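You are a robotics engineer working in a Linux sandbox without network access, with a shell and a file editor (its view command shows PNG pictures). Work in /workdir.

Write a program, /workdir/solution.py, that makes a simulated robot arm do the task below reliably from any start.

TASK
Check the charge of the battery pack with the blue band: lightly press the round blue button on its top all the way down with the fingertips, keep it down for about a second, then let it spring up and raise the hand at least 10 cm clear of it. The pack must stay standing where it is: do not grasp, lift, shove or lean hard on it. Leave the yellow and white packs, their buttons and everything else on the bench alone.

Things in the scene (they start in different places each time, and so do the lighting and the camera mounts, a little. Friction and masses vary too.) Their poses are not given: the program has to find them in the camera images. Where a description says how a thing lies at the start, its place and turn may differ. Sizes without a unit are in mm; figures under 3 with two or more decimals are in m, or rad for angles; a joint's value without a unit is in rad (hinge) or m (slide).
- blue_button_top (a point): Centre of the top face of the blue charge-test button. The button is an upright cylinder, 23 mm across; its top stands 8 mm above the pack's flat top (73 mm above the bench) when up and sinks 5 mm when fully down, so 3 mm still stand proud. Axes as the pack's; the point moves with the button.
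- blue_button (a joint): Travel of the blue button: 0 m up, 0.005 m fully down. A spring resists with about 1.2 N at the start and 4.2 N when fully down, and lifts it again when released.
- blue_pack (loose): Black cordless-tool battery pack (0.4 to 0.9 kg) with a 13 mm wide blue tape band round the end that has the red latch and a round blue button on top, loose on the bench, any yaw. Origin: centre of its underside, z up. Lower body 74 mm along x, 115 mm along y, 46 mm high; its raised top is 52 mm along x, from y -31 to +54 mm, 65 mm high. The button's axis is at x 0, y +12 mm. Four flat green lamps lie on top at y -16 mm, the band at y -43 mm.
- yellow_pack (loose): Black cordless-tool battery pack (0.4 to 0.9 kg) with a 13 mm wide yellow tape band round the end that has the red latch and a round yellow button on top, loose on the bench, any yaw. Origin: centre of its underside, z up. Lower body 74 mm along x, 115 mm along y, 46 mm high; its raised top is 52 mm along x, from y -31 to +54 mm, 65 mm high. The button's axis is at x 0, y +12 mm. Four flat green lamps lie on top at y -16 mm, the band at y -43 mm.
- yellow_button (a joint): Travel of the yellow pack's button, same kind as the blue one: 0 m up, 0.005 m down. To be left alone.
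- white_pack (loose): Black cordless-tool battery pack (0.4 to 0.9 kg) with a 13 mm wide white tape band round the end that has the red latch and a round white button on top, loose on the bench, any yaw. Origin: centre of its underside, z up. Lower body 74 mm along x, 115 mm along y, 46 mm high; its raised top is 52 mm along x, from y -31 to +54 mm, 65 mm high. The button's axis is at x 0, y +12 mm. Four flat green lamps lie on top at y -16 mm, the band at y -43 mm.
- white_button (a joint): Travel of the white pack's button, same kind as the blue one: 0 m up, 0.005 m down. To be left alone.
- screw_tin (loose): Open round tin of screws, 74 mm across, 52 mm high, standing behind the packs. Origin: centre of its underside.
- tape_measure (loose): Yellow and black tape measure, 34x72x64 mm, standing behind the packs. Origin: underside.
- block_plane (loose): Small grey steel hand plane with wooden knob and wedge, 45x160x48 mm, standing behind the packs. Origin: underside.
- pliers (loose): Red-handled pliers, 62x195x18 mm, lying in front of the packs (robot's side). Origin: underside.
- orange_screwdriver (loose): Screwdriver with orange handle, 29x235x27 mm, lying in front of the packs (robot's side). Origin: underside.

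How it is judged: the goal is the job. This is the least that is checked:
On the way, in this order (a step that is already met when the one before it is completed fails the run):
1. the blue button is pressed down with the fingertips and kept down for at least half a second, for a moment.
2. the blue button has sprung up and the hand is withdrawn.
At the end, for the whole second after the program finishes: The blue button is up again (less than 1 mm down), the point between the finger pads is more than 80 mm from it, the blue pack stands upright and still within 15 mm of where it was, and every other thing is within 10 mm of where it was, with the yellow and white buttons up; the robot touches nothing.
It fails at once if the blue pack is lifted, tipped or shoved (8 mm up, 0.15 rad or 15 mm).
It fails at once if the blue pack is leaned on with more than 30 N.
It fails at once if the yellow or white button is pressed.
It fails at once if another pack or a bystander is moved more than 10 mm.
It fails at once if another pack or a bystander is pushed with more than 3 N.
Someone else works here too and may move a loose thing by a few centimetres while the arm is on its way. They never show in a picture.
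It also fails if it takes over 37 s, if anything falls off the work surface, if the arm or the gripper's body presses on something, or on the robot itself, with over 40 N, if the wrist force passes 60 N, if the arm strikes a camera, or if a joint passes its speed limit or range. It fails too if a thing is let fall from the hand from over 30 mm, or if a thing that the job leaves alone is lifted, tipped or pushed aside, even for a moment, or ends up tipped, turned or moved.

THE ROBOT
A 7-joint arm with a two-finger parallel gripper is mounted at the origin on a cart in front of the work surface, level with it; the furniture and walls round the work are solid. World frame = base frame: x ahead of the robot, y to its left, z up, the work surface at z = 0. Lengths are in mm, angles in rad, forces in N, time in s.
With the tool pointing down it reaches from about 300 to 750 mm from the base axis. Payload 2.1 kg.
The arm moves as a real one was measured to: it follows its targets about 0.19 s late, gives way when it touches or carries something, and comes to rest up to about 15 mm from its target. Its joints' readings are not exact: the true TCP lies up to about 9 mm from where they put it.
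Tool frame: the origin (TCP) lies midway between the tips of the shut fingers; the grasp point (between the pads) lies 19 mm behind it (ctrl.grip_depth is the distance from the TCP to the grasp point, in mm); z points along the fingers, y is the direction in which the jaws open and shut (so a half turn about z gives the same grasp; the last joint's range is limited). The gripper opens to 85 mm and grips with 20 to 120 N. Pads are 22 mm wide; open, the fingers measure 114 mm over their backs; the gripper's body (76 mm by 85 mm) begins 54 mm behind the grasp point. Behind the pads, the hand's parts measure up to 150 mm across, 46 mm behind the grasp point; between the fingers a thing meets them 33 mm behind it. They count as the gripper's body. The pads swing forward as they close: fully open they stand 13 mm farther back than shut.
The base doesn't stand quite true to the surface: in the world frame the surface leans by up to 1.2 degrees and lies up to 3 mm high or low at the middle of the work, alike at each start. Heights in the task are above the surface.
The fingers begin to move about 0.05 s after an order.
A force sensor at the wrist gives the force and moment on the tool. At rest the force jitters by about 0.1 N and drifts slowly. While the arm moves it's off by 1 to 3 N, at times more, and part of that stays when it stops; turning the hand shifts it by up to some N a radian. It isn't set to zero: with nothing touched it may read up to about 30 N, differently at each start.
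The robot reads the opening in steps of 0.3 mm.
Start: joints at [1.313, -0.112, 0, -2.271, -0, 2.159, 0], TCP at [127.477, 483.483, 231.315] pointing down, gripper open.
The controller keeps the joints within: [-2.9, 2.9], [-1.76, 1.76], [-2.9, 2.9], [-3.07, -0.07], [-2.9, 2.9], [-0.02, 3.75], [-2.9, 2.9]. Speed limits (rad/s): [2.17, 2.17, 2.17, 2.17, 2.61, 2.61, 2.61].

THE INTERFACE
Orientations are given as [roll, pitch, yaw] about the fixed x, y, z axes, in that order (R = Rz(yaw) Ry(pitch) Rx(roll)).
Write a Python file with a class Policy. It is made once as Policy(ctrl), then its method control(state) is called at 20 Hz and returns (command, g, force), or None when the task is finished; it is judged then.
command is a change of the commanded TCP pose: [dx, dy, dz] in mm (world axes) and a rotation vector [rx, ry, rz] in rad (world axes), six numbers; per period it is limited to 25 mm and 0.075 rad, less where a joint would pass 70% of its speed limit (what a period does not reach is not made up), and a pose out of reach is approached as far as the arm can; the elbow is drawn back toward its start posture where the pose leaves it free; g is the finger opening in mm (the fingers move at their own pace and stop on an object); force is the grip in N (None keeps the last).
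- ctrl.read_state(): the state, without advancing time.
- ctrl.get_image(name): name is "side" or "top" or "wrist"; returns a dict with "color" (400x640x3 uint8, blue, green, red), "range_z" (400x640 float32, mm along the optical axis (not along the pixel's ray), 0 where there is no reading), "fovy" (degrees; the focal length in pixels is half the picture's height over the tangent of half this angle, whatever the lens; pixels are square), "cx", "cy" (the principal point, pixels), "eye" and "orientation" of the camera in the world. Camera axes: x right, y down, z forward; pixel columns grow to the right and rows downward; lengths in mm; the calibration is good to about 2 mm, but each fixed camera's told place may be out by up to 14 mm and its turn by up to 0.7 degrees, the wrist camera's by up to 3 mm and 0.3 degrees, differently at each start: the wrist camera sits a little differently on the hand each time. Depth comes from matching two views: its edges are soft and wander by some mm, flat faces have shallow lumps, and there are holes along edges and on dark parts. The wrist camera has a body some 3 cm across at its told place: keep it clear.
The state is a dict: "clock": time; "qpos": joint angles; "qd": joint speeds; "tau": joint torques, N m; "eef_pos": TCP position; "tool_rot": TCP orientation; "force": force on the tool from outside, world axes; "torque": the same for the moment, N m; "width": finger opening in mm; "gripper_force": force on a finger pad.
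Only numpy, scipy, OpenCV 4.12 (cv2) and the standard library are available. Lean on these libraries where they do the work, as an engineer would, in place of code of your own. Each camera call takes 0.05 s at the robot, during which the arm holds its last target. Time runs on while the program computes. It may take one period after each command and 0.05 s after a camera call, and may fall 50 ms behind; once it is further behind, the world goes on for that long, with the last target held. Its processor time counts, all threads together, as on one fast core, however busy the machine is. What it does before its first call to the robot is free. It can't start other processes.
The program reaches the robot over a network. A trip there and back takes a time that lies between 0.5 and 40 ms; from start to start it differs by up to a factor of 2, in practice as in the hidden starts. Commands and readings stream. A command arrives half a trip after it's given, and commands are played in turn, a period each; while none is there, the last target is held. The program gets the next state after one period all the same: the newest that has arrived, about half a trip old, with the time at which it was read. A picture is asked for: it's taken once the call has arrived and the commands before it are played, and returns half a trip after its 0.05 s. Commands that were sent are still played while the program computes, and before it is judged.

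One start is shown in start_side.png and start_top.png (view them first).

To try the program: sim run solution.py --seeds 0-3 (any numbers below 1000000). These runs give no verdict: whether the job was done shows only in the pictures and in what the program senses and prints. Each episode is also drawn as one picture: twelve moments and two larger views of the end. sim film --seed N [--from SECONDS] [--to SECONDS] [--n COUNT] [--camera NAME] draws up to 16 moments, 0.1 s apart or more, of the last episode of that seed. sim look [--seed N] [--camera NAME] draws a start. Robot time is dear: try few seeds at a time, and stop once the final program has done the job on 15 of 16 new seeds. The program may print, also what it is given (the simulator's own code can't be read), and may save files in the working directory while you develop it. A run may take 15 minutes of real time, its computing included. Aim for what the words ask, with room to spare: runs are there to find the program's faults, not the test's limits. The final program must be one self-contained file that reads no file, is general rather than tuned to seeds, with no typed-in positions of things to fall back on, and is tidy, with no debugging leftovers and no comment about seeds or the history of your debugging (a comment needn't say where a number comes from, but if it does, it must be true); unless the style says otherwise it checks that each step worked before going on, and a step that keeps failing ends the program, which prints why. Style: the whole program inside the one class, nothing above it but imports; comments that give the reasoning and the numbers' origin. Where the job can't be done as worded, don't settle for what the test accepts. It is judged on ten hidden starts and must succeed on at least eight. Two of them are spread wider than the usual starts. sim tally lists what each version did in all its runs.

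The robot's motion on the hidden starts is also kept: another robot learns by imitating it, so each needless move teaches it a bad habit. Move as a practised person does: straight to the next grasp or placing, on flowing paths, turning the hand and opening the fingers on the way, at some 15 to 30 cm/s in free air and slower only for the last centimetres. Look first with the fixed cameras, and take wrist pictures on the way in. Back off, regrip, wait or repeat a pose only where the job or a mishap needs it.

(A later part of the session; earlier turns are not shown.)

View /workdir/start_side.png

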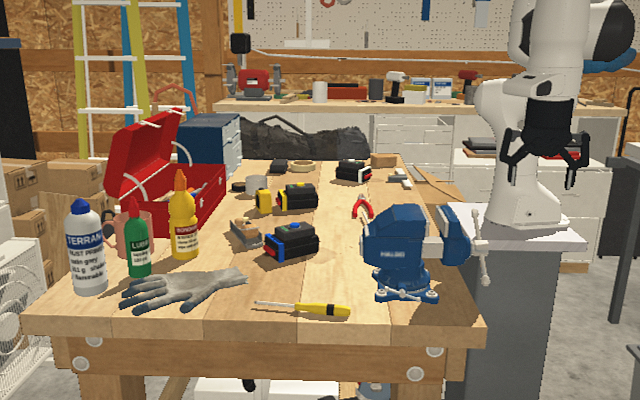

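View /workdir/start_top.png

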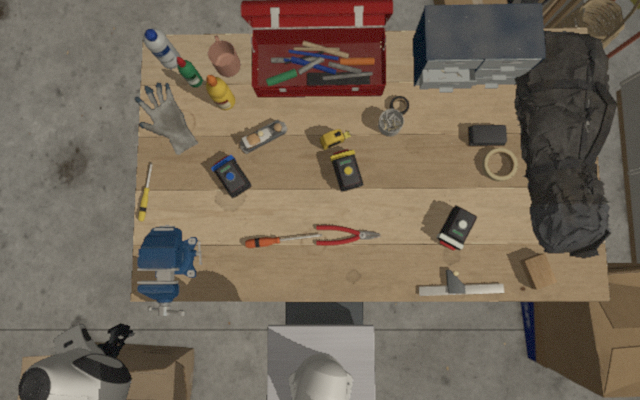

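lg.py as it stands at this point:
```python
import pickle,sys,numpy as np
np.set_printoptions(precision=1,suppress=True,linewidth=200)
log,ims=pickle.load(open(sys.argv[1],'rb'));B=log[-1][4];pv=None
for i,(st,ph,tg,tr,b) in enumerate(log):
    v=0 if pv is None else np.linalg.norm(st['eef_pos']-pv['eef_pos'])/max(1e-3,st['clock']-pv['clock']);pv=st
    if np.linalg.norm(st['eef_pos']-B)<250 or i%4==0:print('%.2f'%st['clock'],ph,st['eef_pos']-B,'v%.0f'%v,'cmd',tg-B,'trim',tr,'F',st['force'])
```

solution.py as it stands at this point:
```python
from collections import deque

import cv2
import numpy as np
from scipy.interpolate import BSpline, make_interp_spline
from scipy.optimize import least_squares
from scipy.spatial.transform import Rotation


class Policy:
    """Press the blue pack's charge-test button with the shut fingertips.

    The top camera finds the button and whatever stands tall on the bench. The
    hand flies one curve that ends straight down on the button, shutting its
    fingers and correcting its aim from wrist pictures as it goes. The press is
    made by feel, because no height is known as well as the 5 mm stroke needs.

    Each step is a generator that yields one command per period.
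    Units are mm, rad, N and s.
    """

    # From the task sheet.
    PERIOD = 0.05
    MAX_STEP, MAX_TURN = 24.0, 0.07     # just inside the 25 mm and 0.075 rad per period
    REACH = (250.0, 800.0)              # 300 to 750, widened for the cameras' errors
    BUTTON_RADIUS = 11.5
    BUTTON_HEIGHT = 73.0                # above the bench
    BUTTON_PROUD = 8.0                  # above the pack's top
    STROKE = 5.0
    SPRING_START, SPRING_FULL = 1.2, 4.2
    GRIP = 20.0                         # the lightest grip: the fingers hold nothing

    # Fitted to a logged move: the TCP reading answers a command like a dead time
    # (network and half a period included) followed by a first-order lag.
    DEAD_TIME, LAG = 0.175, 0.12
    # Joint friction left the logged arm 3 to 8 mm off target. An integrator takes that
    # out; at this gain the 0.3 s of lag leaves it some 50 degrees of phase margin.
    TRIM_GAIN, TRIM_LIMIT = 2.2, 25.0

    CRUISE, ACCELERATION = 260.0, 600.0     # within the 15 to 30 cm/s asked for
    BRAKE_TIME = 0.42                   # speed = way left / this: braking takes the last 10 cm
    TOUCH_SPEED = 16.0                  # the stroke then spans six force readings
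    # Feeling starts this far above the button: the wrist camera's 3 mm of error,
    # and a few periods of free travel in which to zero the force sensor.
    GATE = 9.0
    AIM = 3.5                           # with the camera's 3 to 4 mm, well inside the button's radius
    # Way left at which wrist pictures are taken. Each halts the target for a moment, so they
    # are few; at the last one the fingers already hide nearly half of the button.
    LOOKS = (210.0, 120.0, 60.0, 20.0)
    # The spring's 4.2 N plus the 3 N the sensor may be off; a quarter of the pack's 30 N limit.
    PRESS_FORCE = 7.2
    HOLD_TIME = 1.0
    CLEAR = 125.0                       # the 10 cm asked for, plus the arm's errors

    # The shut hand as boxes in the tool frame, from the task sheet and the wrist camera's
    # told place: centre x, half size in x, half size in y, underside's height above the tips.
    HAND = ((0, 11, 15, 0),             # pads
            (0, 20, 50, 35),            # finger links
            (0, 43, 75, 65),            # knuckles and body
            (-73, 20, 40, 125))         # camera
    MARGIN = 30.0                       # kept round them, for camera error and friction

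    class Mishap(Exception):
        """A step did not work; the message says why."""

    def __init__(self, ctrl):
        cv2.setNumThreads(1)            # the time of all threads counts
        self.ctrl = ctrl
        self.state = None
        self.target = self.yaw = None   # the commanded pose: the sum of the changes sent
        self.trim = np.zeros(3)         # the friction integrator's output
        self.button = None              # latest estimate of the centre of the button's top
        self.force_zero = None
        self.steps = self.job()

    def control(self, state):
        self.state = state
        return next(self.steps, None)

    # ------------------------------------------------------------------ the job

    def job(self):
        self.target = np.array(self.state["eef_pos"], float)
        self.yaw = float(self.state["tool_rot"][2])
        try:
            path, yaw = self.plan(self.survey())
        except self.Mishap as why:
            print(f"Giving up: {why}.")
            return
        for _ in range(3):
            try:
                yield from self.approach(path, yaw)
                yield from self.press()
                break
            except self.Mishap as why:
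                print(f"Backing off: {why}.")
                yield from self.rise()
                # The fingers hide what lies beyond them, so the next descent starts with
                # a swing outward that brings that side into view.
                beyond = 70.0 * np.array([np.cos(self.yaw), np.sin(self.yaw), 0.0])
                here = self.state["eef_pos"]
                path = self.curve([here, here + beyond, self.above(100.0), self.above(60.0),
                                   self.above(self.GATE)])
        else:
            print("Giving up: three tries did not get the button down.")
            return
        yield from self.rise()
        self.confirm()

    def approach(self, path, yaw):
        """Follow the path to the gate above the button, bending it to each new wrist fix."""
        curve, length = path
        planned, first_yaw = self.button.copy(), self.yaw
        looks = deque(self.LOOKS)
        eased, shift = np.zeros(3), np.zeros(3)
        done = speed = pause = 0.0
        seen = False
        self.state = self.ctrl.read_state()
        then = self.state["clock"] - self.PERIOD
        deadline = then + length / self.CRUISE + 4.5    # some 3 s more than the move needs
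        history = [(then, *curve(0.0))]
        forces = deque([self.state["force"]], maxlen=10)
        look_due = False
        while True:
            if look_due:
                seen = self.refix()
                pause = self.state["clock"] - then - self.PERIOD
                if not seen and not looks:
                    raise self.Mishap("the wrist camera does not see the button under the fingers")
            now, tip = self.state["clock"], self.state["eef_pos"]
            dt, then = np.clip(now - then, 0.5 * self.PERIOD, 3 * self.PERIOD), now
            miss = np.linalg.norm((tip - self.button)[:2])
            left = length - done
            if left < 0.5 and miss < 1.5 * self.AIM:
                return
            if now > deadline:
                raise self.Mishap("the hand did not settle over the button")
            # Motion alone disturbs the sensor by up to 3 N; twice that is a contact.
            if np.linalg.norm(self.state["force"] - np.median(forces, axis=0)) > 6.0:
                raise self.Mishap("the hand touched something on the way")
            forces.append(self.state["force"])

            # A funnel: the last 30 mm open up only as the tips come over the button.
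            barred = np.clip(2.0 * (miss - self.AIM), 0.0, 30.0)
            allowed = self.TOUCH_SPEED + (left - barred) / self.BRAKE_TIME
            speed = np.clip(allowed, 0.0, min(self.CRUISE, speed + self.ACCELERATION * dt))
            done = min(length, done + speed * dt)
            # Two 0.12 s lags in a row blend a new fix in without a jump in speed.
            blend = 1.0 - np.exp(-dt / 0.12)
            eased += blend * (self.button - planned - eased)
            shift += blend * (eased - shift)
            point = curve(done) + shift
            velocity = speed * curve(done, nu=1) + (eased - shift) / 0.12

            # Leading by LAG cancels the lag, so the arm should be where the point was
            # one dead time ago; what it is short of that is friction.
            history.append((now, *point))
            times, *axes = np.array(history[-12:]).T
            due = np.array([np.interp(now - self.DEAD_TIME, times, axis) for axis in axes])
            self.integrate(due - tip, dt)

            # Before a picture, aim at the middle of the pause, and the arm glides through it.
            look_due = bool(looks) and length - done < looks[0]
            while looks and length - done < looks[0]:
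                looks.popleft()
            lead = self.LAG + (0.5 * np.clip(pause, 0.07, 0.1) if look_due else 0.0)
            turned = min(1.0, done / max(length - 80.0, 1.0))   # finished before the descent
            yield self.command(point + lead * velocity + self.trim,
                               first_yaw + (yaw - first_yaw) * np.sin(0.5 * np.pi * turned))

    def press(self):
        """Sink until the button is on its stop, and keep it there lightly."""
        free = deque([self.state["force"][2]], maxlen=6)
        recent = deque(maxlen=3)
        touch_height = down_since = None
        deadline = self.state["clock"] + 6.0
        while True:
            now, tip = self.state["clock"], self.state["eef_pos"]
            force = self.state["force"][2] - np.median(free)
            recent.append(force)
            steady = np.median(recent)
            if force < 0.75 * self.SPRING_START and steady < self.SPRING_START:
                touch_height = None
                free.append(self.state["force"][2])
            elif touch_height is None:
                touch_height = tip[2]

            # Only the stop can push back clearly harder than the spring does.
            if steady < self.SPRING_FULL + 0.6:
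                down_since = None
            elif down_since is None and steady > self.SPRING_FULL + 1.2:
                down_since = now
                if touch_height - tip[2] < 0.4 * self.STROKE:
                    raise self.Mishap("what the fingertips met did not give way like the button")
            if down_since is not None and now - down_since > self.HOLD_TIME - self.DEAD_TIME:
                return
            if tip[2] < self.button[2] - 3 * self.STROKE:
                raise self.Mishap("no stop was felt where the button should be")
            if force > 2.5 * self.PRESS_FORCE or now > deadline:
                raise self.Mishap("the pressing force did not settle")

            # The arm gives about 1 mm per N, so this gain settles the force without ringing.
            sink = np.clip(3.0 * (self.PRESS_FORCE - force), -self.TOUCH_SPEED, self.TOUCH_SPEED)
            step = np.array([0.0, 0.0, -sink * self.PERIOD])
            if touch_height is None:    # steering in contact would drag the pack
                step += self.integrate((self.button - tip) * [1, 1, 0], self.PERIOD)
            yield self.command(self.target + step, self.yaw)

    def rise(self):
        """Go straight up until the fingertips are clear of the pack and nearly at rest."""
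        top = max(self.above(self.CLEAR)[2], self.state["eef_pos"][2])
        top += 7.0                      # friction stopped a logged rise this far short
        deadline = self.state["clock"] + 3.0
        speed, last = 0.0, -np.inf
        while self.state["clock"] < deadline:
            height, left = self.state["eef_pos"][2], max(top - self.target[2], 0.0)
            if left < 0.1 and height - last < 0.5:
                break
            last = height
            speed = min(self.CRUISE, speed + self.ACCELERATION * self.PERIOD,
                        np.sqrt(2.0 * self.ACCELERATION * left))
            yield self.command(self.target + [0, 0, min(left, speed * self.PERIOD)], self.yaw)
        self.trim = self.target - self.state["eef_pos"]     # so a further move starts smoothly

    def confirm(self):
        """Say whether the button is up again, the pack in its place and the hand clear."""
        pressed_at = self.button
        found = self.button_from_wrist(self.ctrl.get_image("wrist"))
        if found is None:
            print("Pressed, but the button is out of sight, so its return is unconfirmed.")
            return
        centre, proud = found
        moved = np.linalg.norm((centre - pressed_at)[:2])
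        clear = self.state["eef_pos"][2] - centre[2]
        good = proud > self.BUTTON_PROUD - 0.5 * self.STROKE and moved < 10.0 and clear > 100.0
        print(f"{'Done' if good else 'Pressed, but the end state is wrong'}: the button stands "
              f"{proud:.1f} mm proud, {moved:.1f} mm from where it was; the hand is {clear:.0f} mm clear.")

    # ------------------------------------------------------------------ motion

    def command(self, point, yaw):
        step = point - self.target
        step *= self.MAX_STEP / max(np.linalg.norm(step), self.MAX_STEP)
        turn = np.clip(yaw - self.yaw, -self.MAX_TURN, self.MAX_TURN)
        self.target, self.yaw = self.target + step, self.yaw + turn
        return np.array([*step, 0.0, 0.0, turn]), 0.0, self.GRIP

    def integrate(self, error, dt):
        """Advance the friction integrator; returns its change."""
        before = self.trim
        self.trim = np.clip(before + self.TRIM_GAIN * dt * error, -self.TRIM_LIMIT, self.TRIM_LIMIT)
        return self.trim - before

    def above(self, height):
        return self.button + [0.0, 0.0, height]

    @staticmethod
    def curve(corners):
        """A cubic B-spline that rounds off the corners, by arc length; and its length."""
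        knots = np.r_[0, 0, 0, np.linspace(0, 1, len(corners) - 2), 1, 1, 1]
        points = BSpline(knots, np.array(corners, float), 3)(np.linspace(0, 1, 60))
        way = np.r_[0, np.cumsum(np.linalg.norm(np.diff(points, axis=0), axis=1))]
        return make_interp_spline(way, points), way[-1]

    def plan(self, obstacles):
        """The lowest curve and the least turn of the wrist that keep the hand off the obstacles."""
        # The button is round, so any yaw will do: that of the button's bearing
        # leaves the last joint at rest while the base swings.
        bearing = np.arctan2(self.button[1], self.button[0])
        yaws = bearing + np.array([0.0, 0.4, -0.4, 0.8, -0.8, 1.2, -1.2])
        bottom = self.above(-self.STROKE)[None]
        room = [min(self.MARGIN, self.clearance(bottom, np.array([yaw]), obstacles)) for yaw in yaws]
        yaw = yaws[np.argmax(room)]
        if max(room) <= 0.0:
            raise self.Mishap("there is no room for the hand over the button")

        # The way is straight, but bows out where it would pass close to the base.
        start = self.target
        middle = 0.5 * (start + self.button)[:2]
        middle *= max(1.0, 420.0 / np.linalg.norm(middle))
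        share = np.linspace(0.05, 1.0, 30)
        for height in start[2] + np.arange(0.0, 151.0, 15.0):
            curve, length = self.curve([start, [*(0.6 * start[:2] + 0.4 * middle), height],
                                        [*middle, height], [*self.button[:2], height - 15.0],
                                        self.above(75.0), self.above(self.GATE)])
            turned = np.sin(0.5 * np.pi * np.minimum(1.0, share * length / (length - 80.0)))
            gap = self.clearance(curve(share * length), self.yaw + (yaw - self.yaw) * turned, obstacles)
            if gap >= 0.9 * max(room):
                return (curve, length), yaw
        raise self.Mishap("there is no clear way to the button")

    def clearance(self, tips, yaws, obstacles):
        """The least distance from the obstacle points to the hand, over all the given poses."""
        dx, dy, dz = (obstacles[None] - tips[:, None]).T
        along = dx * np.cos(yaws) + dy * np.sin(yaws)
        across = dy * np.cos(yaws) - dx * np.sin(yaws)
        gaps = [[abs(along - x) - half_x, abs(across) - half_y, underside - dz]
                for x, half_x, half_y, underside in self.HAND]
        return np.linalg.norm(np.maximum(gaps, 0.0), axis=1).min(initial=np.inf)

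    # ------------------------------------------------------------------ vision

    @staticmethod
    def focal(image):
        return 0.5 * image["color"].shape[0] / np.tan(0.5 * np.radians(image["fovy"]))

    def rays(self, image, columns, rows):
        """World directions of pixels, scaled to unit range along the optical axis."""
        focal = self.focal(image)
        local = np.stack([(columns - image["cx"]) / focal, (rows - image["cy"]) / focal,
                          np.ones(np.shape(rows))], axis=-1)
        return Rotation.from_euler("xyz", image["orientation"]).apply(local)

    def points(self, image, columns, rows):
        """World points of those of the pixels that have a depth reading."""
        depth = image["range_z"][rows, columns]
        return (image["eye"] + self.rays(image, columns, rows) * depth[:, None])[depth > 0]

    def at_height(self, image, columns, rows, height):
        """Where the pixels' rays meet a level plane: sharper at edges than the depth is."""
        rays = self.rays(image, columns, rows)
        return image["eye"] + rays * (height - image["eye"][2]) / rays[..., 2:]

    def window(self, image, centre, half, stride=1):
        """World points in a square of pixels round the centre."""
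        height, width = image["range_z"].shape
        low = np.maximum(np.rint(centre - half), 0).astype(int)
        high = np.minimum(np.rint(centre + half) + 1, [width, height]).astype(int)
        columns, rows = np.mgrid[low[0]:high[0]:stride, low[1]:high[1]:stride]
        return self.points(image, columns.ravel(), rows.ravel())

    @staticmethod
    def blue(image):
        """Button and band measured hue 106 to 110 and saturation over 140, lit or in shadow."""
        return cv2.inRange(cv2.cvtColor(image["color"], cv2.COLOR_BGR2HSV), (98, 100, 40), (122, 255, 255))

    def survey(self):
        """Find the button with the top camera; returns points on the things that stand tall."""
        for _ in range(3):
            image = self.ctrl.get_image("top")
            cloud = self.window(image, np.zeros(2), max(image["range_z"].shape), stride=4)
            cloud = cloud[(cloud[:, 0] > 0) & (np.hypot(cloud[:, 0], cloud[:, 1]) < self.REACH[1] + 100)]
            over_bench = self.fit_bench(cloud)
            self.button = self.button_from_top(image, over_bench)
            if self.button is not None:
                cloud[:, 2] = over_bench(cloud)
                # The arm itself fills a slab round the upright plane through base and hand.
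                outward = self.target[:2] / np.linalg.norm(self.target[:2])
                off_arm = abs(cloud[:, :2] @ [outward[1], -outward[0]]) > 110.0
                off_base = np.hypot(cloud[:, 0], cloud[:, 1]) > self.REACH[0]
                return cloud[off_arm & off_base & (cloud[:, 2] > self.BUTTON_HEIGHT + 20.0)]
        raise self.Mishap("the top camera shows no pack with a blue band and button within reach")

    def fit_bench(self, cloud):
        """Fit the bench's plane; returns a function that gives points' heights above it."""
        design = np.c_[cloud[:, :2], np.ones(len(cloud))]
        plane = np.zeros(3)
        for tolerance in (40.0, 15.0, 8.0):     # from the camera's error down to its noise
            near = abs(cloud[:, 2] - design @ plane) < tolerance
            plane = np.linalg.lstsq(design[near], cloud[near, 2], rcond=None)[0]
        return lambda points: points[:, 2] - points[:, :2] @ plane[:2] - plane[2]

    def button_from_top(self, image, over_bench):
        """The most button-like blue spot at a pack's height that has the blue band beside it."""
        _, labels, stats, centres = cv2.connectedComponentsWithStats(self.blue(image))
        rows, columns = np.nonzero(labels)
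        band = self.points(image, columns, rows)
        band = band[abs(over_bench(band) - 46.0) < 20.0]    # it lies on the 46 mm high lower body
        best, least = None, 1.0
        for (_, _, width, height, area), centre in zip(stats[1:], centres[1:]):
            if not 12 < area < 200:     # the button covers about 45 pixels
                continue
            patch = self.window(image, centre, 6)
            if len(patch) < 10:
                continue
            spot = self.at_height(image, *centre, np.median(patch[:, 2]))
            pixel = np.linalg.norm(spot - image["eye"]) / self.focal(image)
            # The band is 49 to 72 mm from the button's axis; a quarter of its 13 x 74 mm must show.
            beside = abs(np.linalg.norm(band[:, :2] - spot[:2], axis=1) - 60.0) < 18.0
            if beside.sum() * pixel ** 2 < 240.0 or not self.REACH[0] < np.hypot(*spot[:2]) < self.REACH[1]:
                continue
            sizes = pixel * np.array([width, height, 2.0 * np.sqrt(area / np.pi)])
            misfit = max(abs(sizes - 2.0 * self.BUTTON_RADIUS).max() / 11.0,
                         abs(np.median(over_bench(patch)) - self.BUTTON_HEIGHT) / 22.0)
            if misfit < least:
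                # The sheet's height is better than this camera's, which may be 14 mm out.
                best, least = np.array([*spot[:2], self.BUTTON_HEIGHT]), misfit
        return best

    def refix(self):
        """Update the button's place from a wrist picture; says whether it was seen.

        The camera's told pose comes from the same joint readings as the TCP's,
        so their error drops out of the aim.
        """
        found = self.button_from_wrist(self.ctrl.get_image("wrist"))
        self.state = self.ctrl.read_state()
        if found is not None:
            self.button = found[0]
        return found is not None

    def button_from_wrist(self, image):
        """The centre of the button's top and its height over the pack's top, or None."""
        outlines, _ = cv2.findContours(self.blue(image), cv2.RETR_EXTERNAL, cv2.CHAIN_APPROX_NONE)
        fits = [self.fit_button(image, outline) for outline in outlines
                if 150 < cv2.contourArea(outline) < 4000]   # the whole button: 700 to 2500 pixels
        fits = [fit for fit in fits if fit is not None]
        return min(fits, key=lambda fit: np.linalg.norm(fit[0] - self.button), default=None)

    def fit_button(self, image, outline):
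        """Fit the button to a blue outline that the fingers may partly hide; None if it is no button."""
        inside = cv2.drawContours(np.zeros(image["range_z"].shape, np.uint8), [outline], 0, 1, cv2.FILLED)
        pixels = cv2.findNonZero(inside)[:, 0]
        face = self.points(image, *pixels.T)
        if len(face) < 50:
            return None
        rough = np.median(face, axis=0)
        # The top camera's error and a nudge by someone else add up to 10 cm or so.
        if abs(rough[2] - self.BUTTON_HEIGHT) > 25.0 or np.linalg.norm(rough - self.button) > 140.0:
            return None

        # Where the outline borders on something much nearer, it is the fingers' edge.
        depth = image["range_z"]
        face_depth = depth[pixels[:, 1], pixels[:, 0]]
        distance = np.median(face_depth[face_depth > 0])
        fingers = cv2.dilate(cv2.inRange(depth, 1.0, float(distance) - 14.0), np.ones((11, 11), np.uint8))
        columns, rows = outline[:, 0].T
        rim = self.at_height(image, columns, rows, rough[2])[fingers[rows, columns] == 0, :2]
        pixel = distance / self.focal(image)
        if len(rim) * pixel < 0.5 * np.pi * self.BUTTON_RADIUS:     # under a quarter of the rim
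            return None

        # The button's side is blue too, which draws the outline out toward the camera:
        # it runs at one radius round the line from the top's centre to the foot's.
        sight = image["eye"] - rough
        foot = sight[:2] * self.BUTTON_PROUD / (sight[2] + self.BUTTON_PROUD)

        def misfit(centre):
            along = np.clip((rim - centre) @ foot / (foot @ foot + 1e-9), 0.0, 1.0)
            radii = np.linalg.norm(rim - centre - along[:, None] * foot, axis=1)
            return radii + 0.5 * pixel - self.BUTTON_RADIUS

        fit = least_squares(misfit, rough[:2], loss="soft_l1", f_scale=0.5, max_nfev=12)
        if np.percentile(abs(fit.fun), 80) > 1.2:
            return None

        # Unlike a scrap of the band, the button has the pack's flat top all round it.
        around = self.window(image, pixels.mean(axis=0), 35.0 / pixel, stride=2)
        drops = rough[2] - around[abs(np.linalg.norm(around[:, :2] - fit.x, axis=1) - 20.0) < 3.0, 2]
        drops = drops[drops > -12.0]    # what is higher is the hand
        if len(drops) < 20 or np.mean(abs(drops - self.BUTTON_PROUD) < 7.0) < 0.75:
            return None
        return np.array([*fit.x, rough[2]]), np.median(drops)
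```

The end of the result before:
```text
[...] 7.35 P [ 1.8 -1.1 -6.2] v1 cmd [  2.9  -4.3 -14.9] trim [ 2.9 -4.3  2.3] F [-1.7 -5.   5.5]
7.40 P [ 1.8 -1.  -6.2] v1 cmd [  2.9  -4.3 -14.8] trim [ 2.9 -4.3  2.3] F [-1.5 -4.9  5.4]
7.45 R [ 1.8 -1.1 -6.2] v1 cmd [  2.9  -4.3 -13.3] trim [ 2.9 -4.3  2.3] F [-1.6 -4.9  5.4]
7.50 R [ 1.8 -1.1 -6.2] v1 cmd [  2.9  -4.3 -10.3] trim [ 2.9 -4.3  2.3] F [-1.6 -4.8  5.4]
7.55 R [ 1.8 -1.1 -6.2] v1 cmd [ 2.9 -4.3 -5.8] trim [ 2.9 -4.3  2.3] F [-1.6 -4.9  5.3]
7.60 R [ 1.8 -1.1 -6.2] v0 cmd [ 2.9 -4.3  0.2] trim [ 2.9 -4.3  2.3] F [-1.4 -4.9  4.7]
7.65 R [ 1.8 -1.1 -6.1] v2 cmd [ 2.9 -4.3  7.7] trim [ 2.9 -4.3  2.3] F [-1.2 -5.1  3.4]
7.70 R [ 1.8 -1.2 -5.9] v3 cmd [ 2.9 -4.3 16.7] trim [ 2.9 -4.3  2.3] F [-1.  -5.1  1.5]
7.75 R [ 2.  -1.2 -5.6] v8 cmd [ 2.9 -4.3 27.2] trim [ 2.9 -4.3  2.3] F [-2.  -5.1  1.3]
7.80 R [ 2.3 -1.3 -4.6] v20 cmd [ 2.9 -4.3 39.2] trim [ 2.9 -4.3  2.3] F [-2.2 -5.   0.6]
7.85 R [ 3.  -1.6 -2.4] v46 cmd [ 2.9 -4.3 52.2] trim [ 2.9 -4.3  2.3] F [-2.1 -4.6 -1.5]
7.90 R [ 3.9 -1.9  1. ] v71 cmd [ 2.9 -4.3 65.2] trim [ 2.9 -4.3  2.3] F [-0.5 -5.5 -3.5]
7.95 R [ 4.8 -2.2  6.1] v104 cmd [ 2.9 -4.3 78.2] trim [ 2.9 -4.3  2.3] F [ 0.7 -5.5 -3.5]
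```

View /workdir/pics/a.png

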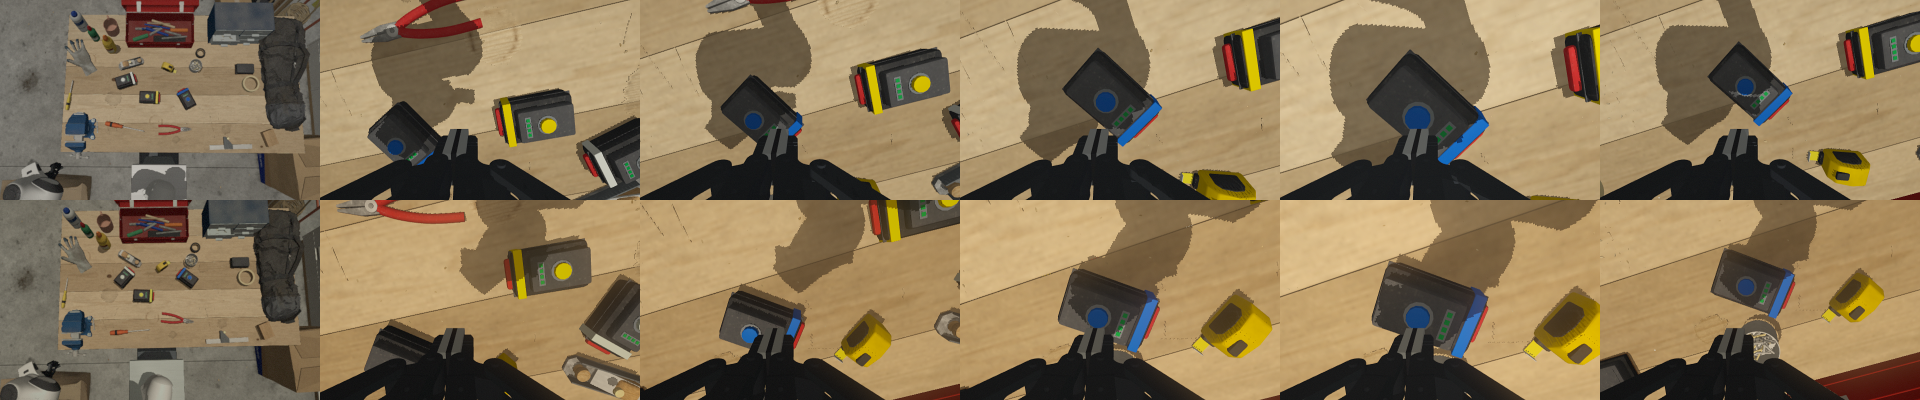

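```bash
cd /workdir; python3 - <<'E'
s=open('solution.py').read()
def rep(a,b):
    global s
    assert s.count(a)==1,a
    s=s.replace(a,b)
rep("        self.force_zero = None\n","")
rep("260.0, 600.0 ","250.0, 500.0 ")
rep("TOUCH_SPEED = 16.0                  # the stroke then spans six force readings","TOUCH_SPEED = 20.0                  # 1 mm per force reading")
rep("""    # Feeling starts this far above the button: the wrist camera's 3 mm of error,
    # and a few periods of free travel in which to zero the force sensor.
    GATE = 9.0""","""    # Feeling starts this far above the button: twice the wrist camera's 3 mm of error.
    # The arm trails by some 6 mm more, which leaves time to zero the force sensor.
    GATE = 6.0""")
rep("(210.0, 120.0, 60.0, 20.0)","(180.0, 110.0, 60.0, 26.0)")
rep("""        # The button is round, so any yaw will do: that of the button's bearing
        # leaves the last joint at rest while the base swings.
        bearing = np.arctan2(self.button[1], self.button[0])
        yaws = bearing + np.array([0.0, 0.4, -0.4, 0.8, -0.8, 1.2, -1.2])
""","""        # The button is round, so the hand need not turn; as it starts, the camera rides ahead
        # of the fingers and has a free view. The last joint takes up the difference between
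        # yaw and bearing, and is kept 0.4 rad short of its 2.9 rad limit.
        bearing = np.arctan2(self.button[1], self.button[0])
        yaws = np.clip(self.yaw + np.array([0.0, -0.4, 0.4, -0.8, 0.8, -1.2, 1.2]),
                       bearing - 2.5, bearing + 2.5)
""")
rep("""        free = deque([self.state["force"][2]], maxlen=6)
""","""        # The sensor's offset depends on pose and motion, so its zero is taken on this very descent.
        free = [self.state["force"][2]]
""")
rep("""                free.append(self.state["force"][2])
""","""                if tip[2] > self.button[2]:
                    free.append(self.state["force"][2])
""")
rep("""        seen = False
""","")
rep("""                if not seen and not looks:
""","""                if not seen and len(looks) < 2:     # in the last two pictures it has to be in view
""")
rep("""        fingers = cv2.dilate(cv2.inRange(depth, 1.0, float(distance) - 14.0), np.ones((11, 11), np.uint8))
""","""        hidden = cv2.dilate(cv2.inRange(depth, 1.0, float(distance) - 14.0), np.ones((11, 11), np.uint8),
                            borderType=cv2.BORDER_CONSTANT, borderValue=255)
""")
rep("[fingers[rows, columns] == 0, :2]","[hidden[rows, columns] == 0, :2]")
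rep("# Where the outline borders on something much nearer, it is the fingers' edge.","# The outline is no rim where it runs along the picture's edge or the much nearer fingers.")
rep("a swing outward that brings","a swing to that side, which brings")
rep("which brings that side into view","which brings it into view")
open('solution.py','w').write(s)
d=open('dbg.txt').read()
d=d.replace("'yaw-bearing %.2f'%(yaw-np.arctan2(s.button[1],s.button[0]))","'turn %.2f'%(yaw-s.yaw)")
d=d.replace("            fn='data","""            P=[l for l in s.log if l[1]=='P']
            if P:
                z=np.array([l[0]['eef_pos'][2] for l in P]);F=np.array([l[0]['force'] for l in P]);F-=np.median(F[:6],0);B=P[-1][4]
                i=np.nonzero(F[:,2]<0.8)[0][-1];L=[l[0]['clock'] for l in s.log if l[0]['eef_pos'][2]<z[-1]+.4]
                print(' press: touch z %+.1f stroke %.1f..%.1f Fmax %.1f Fend %.1f Flat %.1f down %.2fs aim'%(z[i]-B[2],z[i+1]-z[-1],z[i]-z[-1],F[:,2].max(),F[-1,2],np.hypot(*F[:,:2].T).max(),L[-1]-L[0]),(P[-1][0]['eef_pos']-B)[:2],'q7 %.2f'%P[-1][0]['qpos'][6])
            s.ctrl.get_image('side')
            fn='data""")
open('dbg.txt','w').write(d)
E
cat solution.py dbg.txt > dev.py; sim run dev.py --seeds 2-4 | tee out.txt;python3 lg.py $(grep -o 'data/run.*' out.txt|head -1) | head -70
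python3 - <<'E'
import pickle,cv2,numpy as np
o=[]
for k,(x,y) in (('23477',(340,160)),('37929',(285,180))):
    a=pickle.load(open(f'/workdir/data/cap_{k}.pkl','rb'))['side']['color'];b=pickle.load(open(f'/workdir/data/run_{k}.pkl','rb'))[1][-1][2]['color']
    o.append(np.hstack([cv2.resize(i[y:y+55,x-10:x+70],None,fx=7,fy=7,interpolation=0) for i in (a,b,cv2.convertScaleAbs(cv2.absdiff(a,b),alpha=3))]))
cv2.imwrite('/workdir/pics/b.png',np.vstack(o))
E
```

View /workdir/pics/b.png

```text
seed 2: ran (9.66 s)
  peaks (forces smoothed over 0.04 s; joint_speed as a share of its limit): {'wrist_N': 8.14, 'joint_speed': 0.36}
  printed:
    plan [ 441.3 -334.7   73. ] 983 turn 0.00 zmax 230
     fix t=3.52 [-10.7 123.3 137.1] (array([ 436.2, -341.8,   75.1]), 7.6) 8ms
     fix t=3.80 [  0.   64.6 120.9] (array([ 434.3, -340.9,   74.9]), 7.8) 8ms
     fix t=4.08 [-0.2  2.7 81.6] (array([ 433. , -339.3,   74.6]), 7.7) 8ms
     fix t=4.37 [ 4.7  0.2 36.4] (array([ 434. , -337.7,   74.8]), 7.8) 8ms
     fix t=8.20 [  4.1  -1.8 129.6] (array([ 432.9, -340.9,   75.1]), 7.8) 16ms
    Done: the button stands 7.8 mm proud, 3.3 mm from where it was; the hand is 129 mm clear.
     press: touch z +1.9 stroke 5.1..5.9 Fmax 8.6 Fend 7.3 Flat 3.1 down 1.20s aim [1.3 0.6] q7 -2.08
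    data/run_23477.pkl
seed 3: ran (8.84 s)
  peaks (forces smoothed over 0.04 s; joint_speed as a share of its limit): {'wrist_N': 10.28, 'joint_speed': 0.33}
  printed:
    plan [543.7  20.7  73. ] 716 turn 0.00 zmax 230
     fix t=2.47 [-77.7  79.8 143.7] (array([551.5,  29.9,  80.5]), 7.6) 22ms
     fix t=2.74 [-38.1  26.8 119.3] (array([549.7,  29.1,  80. ]), 7.5) 12ms
     fix t=3.02 [ 0.2  2.8 78.2] (array([548.6,  29.2,  80. ]), 7.7) 8ms
     fix t=3.30 [ 3.8  6.9 31.8] (array([548.8,  30.4,  80.3]), 7.8) 12ms
     fix t=7.38 [  5.9   2.1 129.6] (array([550.3,  27.6,  80.1]), 7.9) 16ms
    Done: the button stands 7.9 mm proud, 3.2 mm from where it was; the hand is 130 mm clear.
     press: touch z +0.8 stroke 5.1..6.1 Fmax 9.6 Fend 7.5 Flat 3.2 down 1.20s aim [-0.2  1.4] q7 -1.33
    data/run_37929.pkl
seed 4: ran (8.88 s)
  peaks (forces smoothed over 0.04 s; joint_speed as a share of its limit): {'wrist_N': 9.33, 'joint_speed': 0.36}
  printed:
    plan [668.7 210.8  73. ] 701 turn 0.00 zmax 230
     fix t=2.42 [-95.4  47.5 140.1] (array([683.2, 205.9,  84. ]), 7.4) 20ms
     fix t=2.69 [-51.7  20.5 115.5] (array([682. , 204.3,  83.4]), 7.4) 12ms
     fix t=2.97 [-7.6  1.7 76.4] (array([680.8, 203.9,  83.3]), 7.7) 8ms
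     fix t=3.29 [-6.3  8.2 32.3] (array([681. , 205.1,  83.2]), 7.7) 12ms
     fix t=7.42 [ 11.2   3.4 130.8] (array([685.2, 203.2,  83. ]), 7.5) 16ms
    Done: the button stands 7.5 mm proud, 4.7 mm from where it was; the hand is 131 mm clear.
     press: touch z +3.4 stroke 5.2..6.3 Fmax 8.7 Fend 8.2 Flat 4.3 down 1.25s aim [ 1.  -0.1] q7 -1.06
    data/run_34914.pkl
seed 2 drawn, picture: /workdir/pics/film_10_2.png
seed 3 drawn, picture: /workdir/pics/film_10_3.png
seed 4 drawn, picture: /workdir/pics/film_10_4.png
3 run
0.07 A [-306.8  820.   154.9] v0 cmd [-304.3  816.6  154.9] trim [-0. -0. -0.] F [-0.3 -2.  -8.5]
0.27 A [-306.5  819.5  154.4] v12 cmd [-286.6  792.7  154.9] trim [ 0.2 -0.2  0.1] F [-0.7 -2.2 -8.4]
0.47 A [-295.6  808.   150.1] v135 cmd [-256.1  750.8  156.2] trim [ 1.2 -2.3  1.4] F [-0.5 -1.  -9.4]
0.67 A [-265.   775.1  149.2] v276 cmd [-225.6  705.3  158.8] trim [ 0.5 -4.9  4. ] F [-0.5 -0.2 -9. ]
0.87 A [-227.6  728.8  153. ] v287 cmd [-201.2  663.8  160.3] trim [-4.  -5.6  5.5] F [ 0.8 -2.9 -8.5]
1.07 A [-201.3  685.3  156.1] v240 cmd [-178.2  623.6  160. ] trim [-9.  -4.5  5.4] F [-0.3 -2.9 -7.9]
1.27 A [-179.8  644.4  156.5] v231 cmd [-153.6  583.   159. ] trim [-11.4  -2.9   4.6] F [-1.3 -2.6 -8.7]
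1.47 A [-156.   603.2  155.7] v242 cmd [-128.4  541.1  158. ] trim [-11.4  -1.7   3.9] F [ 0.  -2.  -9.7]
1.67 A [-130.8  560.8  154.8] v249 cmd [-104.5  497.9  157.1] trim [-10.7  -0.6   3.5] F [-1.  -1.8 -9.2]
1.87 A [-106.4  517.3  154.2] v250 cmd [-83.2 453.2 156.2] trim [-10.    0.4   3.3] F [ 0.  -2.6 -8.7]
2.07 A [-85.2 472.5 152.8] v247 cmd [-65.  407.2 155.3] trim [-9.3  1.2  3.3] F [ 0.6 -2.5 -9.3]
2.27 A [-70.1 426.1 150.1] v241 cmd [-48.8 360.2 154.9] trim [-7.4  2.2  4.1] F [ 0.6 -2.3 -9.1]
2.47 A [-56.8 380.3 151.7] v239 cmd [-33.6 312.1 153.8] trim [-4.   2.7  4.5] F [-0.4 -2.4 -9.1]
2.67 A [-44.3 333.7 153.5] v243 cmd [-20.1 262.8 150.5] trim [-0.2  2.4  3.4] F [-1.2 -2.  -8.9]
2.87 A [-32.6 284.5 152.3] v259 cmd [ -8.5 213.  145.7] trim [3.6 1.9 1.6] F [-0.7 -1.7 -8.4]
3.07 A [-21.  233.1 148.2] v259 cmd [  0.3 163.9 140.1] trim [6.3 2.2 0.1] F [-0.6 -2.1 -8.5]
3.22 A [-14.  196.8 144.2] v244 cmd [  5.3 127.2 135. ] trim [ 7.6  2.5 -0.4] F [-0.1 -3.3 -8.9]
3.27 A [-11.9 185.1 142.9] v241 cmd [  6.7 114.8 133.1] trim [ 7.9  2.5 -0.6] F [-0.4 -2.5 -8.8]
3.32 A [-10.  173.3 141.5] v240 cmd [  8.  102.5 131. ] trim [ 8.2  2.5 -0.6] F [ 0.5 -2.9 -8.5]
3.37 A [ -8.2 161.6 140.1] v239 cmd [  9.2  90.1 128.6] trim [ 8.4  2.4 -0.7] F [-0.3 -2.7 -8.3]
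3.42 A [ -6.4 149.9 138.6] v239 cmd [ 10.3  77.7 125.8] trim [ 8.6  2.2 -0.8] F [-0.1 -2.2 -8.3]
3.47 A [ -4.8 138.1 137. ] v239 cmd [ 12.1  56.8 120.8] trim [ 8.7  1.9 -0.8] F [-1.1 -2.  -8. ]
3.60 A [ -1.1 106.6 132.1] v241 cmd [ 10.8  34.  113.5] trim [ 8.9  0.8 -1. ] F [-0.4 -1.5 -8. ]
3.65 A [  0.4  94.1 129.8] v256 cmd [ 10.8  16.5 105. ] trim [ 8.9  0.4 -1.1] F [ 0.2 -3.5 -8.6]
3.70 A [  1.1  81.8 127.2] v253 cmd [11.1  6.  96.2] trim [ 8.8 -0.1 -1.2] F [ 0.  -4.8 -8.3]
3.75 A [  1.4  71.  124.4] v223 cmd [11.4 -8.1 81.4] trim [ 8.7 -0.8 -1.3] F [-0.6 -1.5 -7.7]
3.88 A [  3.6  40.5 113.5] v244 cmd [ 9.2 -8.  60.8] trim [ 8.  -3.4 -2. ] F [-0.3 -0.8 -6.7]
3.93 A [  3.7  27.3 106.8] v296 cmd [ 8.5 -6.3 60.5] trim [ 7.8 -4.  -2.2] F [ 0.9 -2.5 -7.4]
3.98 A [ 2.3 14.9 99.2] v291 cmd [ 8.3 -6.3 55.6] trim [ 7.7 -3.9 -2.5] F [ 0.7 -3.3 -9. ]
4.03 A [ 0.8  5.5 91. ] v252 cmd [ 8.2 -8.1 38.8] trim [ 7.7 -3.5 -2.8] F [ 0.9 -5.1 -7.7]
4.17 A [-0.8 -3.6 66.5] v196 cmd [ 7.8 -4.6 23. ] trim [ 8.2 -2.1 -1.4] F [-2.6 -2.4 -8.2]
4.22 A [ 0.6 -3.5 58.1] v172 cmd [ 7.6 -3.7 24.2] trim [ 8.2 -1.7 -0.7] F [ 0.  -2.3 -8.9]
4.27 A [ 1.7 -3.  50.1] v161 cmd [ 7.4 -3.3 21.6] trim [ 8.1 -1.5 -0.1] F [ 0.9 -2.2 -9.7]
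4.32 A [ 2.6 -2.3 43. ] v143 cmd [ 6.9 -3.1 15.8] trim [ 7.8 -1.4  0.4] F [ 0.2 -2.7 -8. ]
4.45 A [ 4.1  0.5 26.6] v126 cmd [ 6.2 -2.7 13. ] trim [ 6.5 -2.1  2.2] F [ 0.1 -1.3 -9. ]
4.50 A [ 4.1  1.3 22. ] v94 cmd [ 5.8 -2.8 14.2] trim [ 6.  -2.4  2.9] F [-0.8 -1.1 -8.6]
4.55 A [ 3.7  1.7 18.3] v73 cmd [ 5.4 -3.  13.4] trim [ 5.5 -2.8  3.6] F [-0.1 -1.8 -9.2]
4.60 A [ 3.4  1.8 16. ] v49 cmd [ 5.  -3.3 12.4] trim [ 5.1 -3.1  4.2] F [ 0.  -2.2 -8.7]
4.65 A [ 3.   1.7 14.3] v33 cmd [ 4.7 -3.5 11.4] trim [ 4.7 -3.4  4.7] F [-0.1 -2.6 -8.9]
4.70 A [ 2.9  1.7 13.4] v18 cmd [ 4.4 -3.7 10.6] trim [ 4.4 -3.6  5. ] F [-0.2 -2.4 -8.2]
4.75 A [ 3.   1.5 12.8] v13 cmd [ 4.  -3.9  9.8] trim [ 4.  -3.9  5.1] F [ 0.2 -2.2 -8.4]
4.80 A [ 3.   1.1 12.2] v14 cmd [ 3.7 -4.1  8.9] trim [ 3.7 -4.   5.1] F [ 0.2 -2.1 -8.7]
4.85 A [ 3.1  0.8 11.5] v14 cmd [ 3.3 -4.2  8.3] trim [ 3.3 -4.2  4.9] F [ 0.1 -2.1 -8.7]
4.90 P [ 3.   0.6 10.8] v15 cmd [ 3.  -4.2  7.3] trim [ 3.  -4.2  4.9] F [ 0.  -2.5 -8.5]
4.95 P [ 3.   0.4 10. ] v16 cmd [ 2.7 -4.3  6.3] trim [ 2.7 -4.3  4.9] F [-0.1 -2.4 -8.6]
5.00 P [3.  0.4 9.2] v17 cmd [ 2.3 -4.3  5.3] trim [ 2.3 -4.3  4.9] F [-0.3 -2.2 -9.3]
5.05 P [3.  0.4 8.4] v16 cmd [ 2.  -4.4  4.3] trim [ 2.  -4.3  4.9] F [-0.4 -2.2 -8.7]
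5.10 P [2.9 0.4 7.5] v18 cmd [ 1.7 -4.4  3.3] trim [ 1.7 -4.4  4.9] F [ 0.1 -2.6 -9. ]
5.15 P [2.8 0.6 6.6] v19 cmd [ 1.4 -4.5  2.3] trim [ 1.4 -4.5  4.9] F [-0.4 -2.6 -8.6]
5.20 P [2.6 0.7 5.6] v19 cmd [ 1.1 -4.6  1.3] trim [ 1.1 -4.5  4.9] F [-0.2 -2.3 -8.7]
5.25 P [2.4 0.7 4.7] v19 cmd [ 0.8 -4.6  0.3] trim [ 0.8 -4.6  4.9] F [-0.2 -2.3 -8.4]
5.30 P [2.1 0.8 3.8] v20 cmd [ 0.6 -4.7 -0.7] trim [ 0.6 -4.7  4.9] F [-0.4 -2.1 -8.8]
5.35 P [1.8 0.8 2.8] v20 cmd [ 0.4 -4.8 -1.7] trim [ 0.4 -4.8  4.9] F [-0.5 -2.2 -8.4]
5.40 P [1.4 0.9 1.9] v20 cmd [ 0.3 -4.9 -2.7] trim [ 0.3 -4.9  4.9] F [-0.5 -1.9 -8.4]
5.45 P [1.2 0.8 1.1] v17 cmd [ 0.3 -4.9 -3.6] trim [ 0.3 -4.9  4.9] F [ 0.1 -1.8 -7.5]
5.50 P [1.3 0.9 0.5] v13 cmd [ 0.3 -4.9 -4.5] trim [ 0.3 -4.9  4.9] F [-0.9 -2.1 -7. ]
5.55 P [ 1.2  0.8 -0. ] v10 cmd [ 0.3 -4.9 -5.3] trim [ 0.3 -4.9  4.9] F [-0.7 -1.7 -6.6]
5.60 P [ 1.3  0.8 -0.5] v10 cmd [ 0.3 -4.9 -6. ] trim [ 0.3 -4.9  4.9] F [-0.6 -1.3 -6.3]
5.65 P [ 1.3  0.8 -1. ] v9 cmd [ 0.3 -4.9 -6.7] trim [ 0.3 -4.9  4.9] F [-0.7 -1.4 -6.1]
5.70 P [ 1.3  0.7 -1.5] v10 cmd [ 0.3 -4.9 -7.3] trim [ 0.3 -4.9  4.9] F [-0.4 -1.6 -5.5]
5.75 P [ 1.3  0.7 -1.9] v9 cmd [ 0.3 -4.9 -7.9] trim [ 0.3 -4.9  4.9] F [-0.6 -1.7 -5.4]
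5.80 P [ 1.3  0.7 -2.3] v9 cmd [ 0.3 -4.9 -8.4] trim [ 0.3 -4.9  4.9] F [-0.7 -1.5 -5.1]
5.85 P [ 1.3  0.7 -2.8] v8 cmd [ 0.3 -4.9 -8.9] trim [ 0.3 -4.9  4.9] F [-1.  -1.6 -4.7]
5.90 P [ 1.3  0.7 -3.1] v7 cmd [ 0.3 -4.9 -9.4] trim [ 0.3 -4.9  4.9] F [-0.9 -1.4 -4.6]
5.95 P [ 1.3  0.7 -3.5] v7 cmd [ 0.3 -4.9 -9.9] trim [ 0.3 -4.9  4.9] F [-1.1 -1.2 -4.6]
6.00 P [ 1.3  0.7 -3.8] v7 cmd [  0.3  -4.9 -10.3] trim [ 0.3 -4.9  4.9] F [-1.1 -1.1 -4.1]
6.05 P [ 1.4  0.7 -4. ] v4 cmd [  0.3  -4.9 -10.1] trim [ 0.3 -4.9  4.9] F [-2.3 -0.2 -0.1]
6.10 P [ 1.4  0.7 -4. ] v2 cmd [  0.3  -4.9 -10.1] trim [ 0.3 -4.9  4.9] F [-1.8 -0.2 -1.7]
6.15 P [ 1.4  0.7 -4. ] v2 cmd [  0.3  -4.9 -10. ] trim [ 0.3 -4.9  4.9] F [-2.  -0.1 -0.4]
6.20 P [ 1.3  0.7 -4. ] v1 cmd [ 0.3 -4.9 -9.9] trim [ 0.3 -4.9  4.9] F [-1.7 -0.2 -1. ]
Exception ignored on flushing sys.stdout:
BrokenPipeError: [Errno 32] Broken pipe
```

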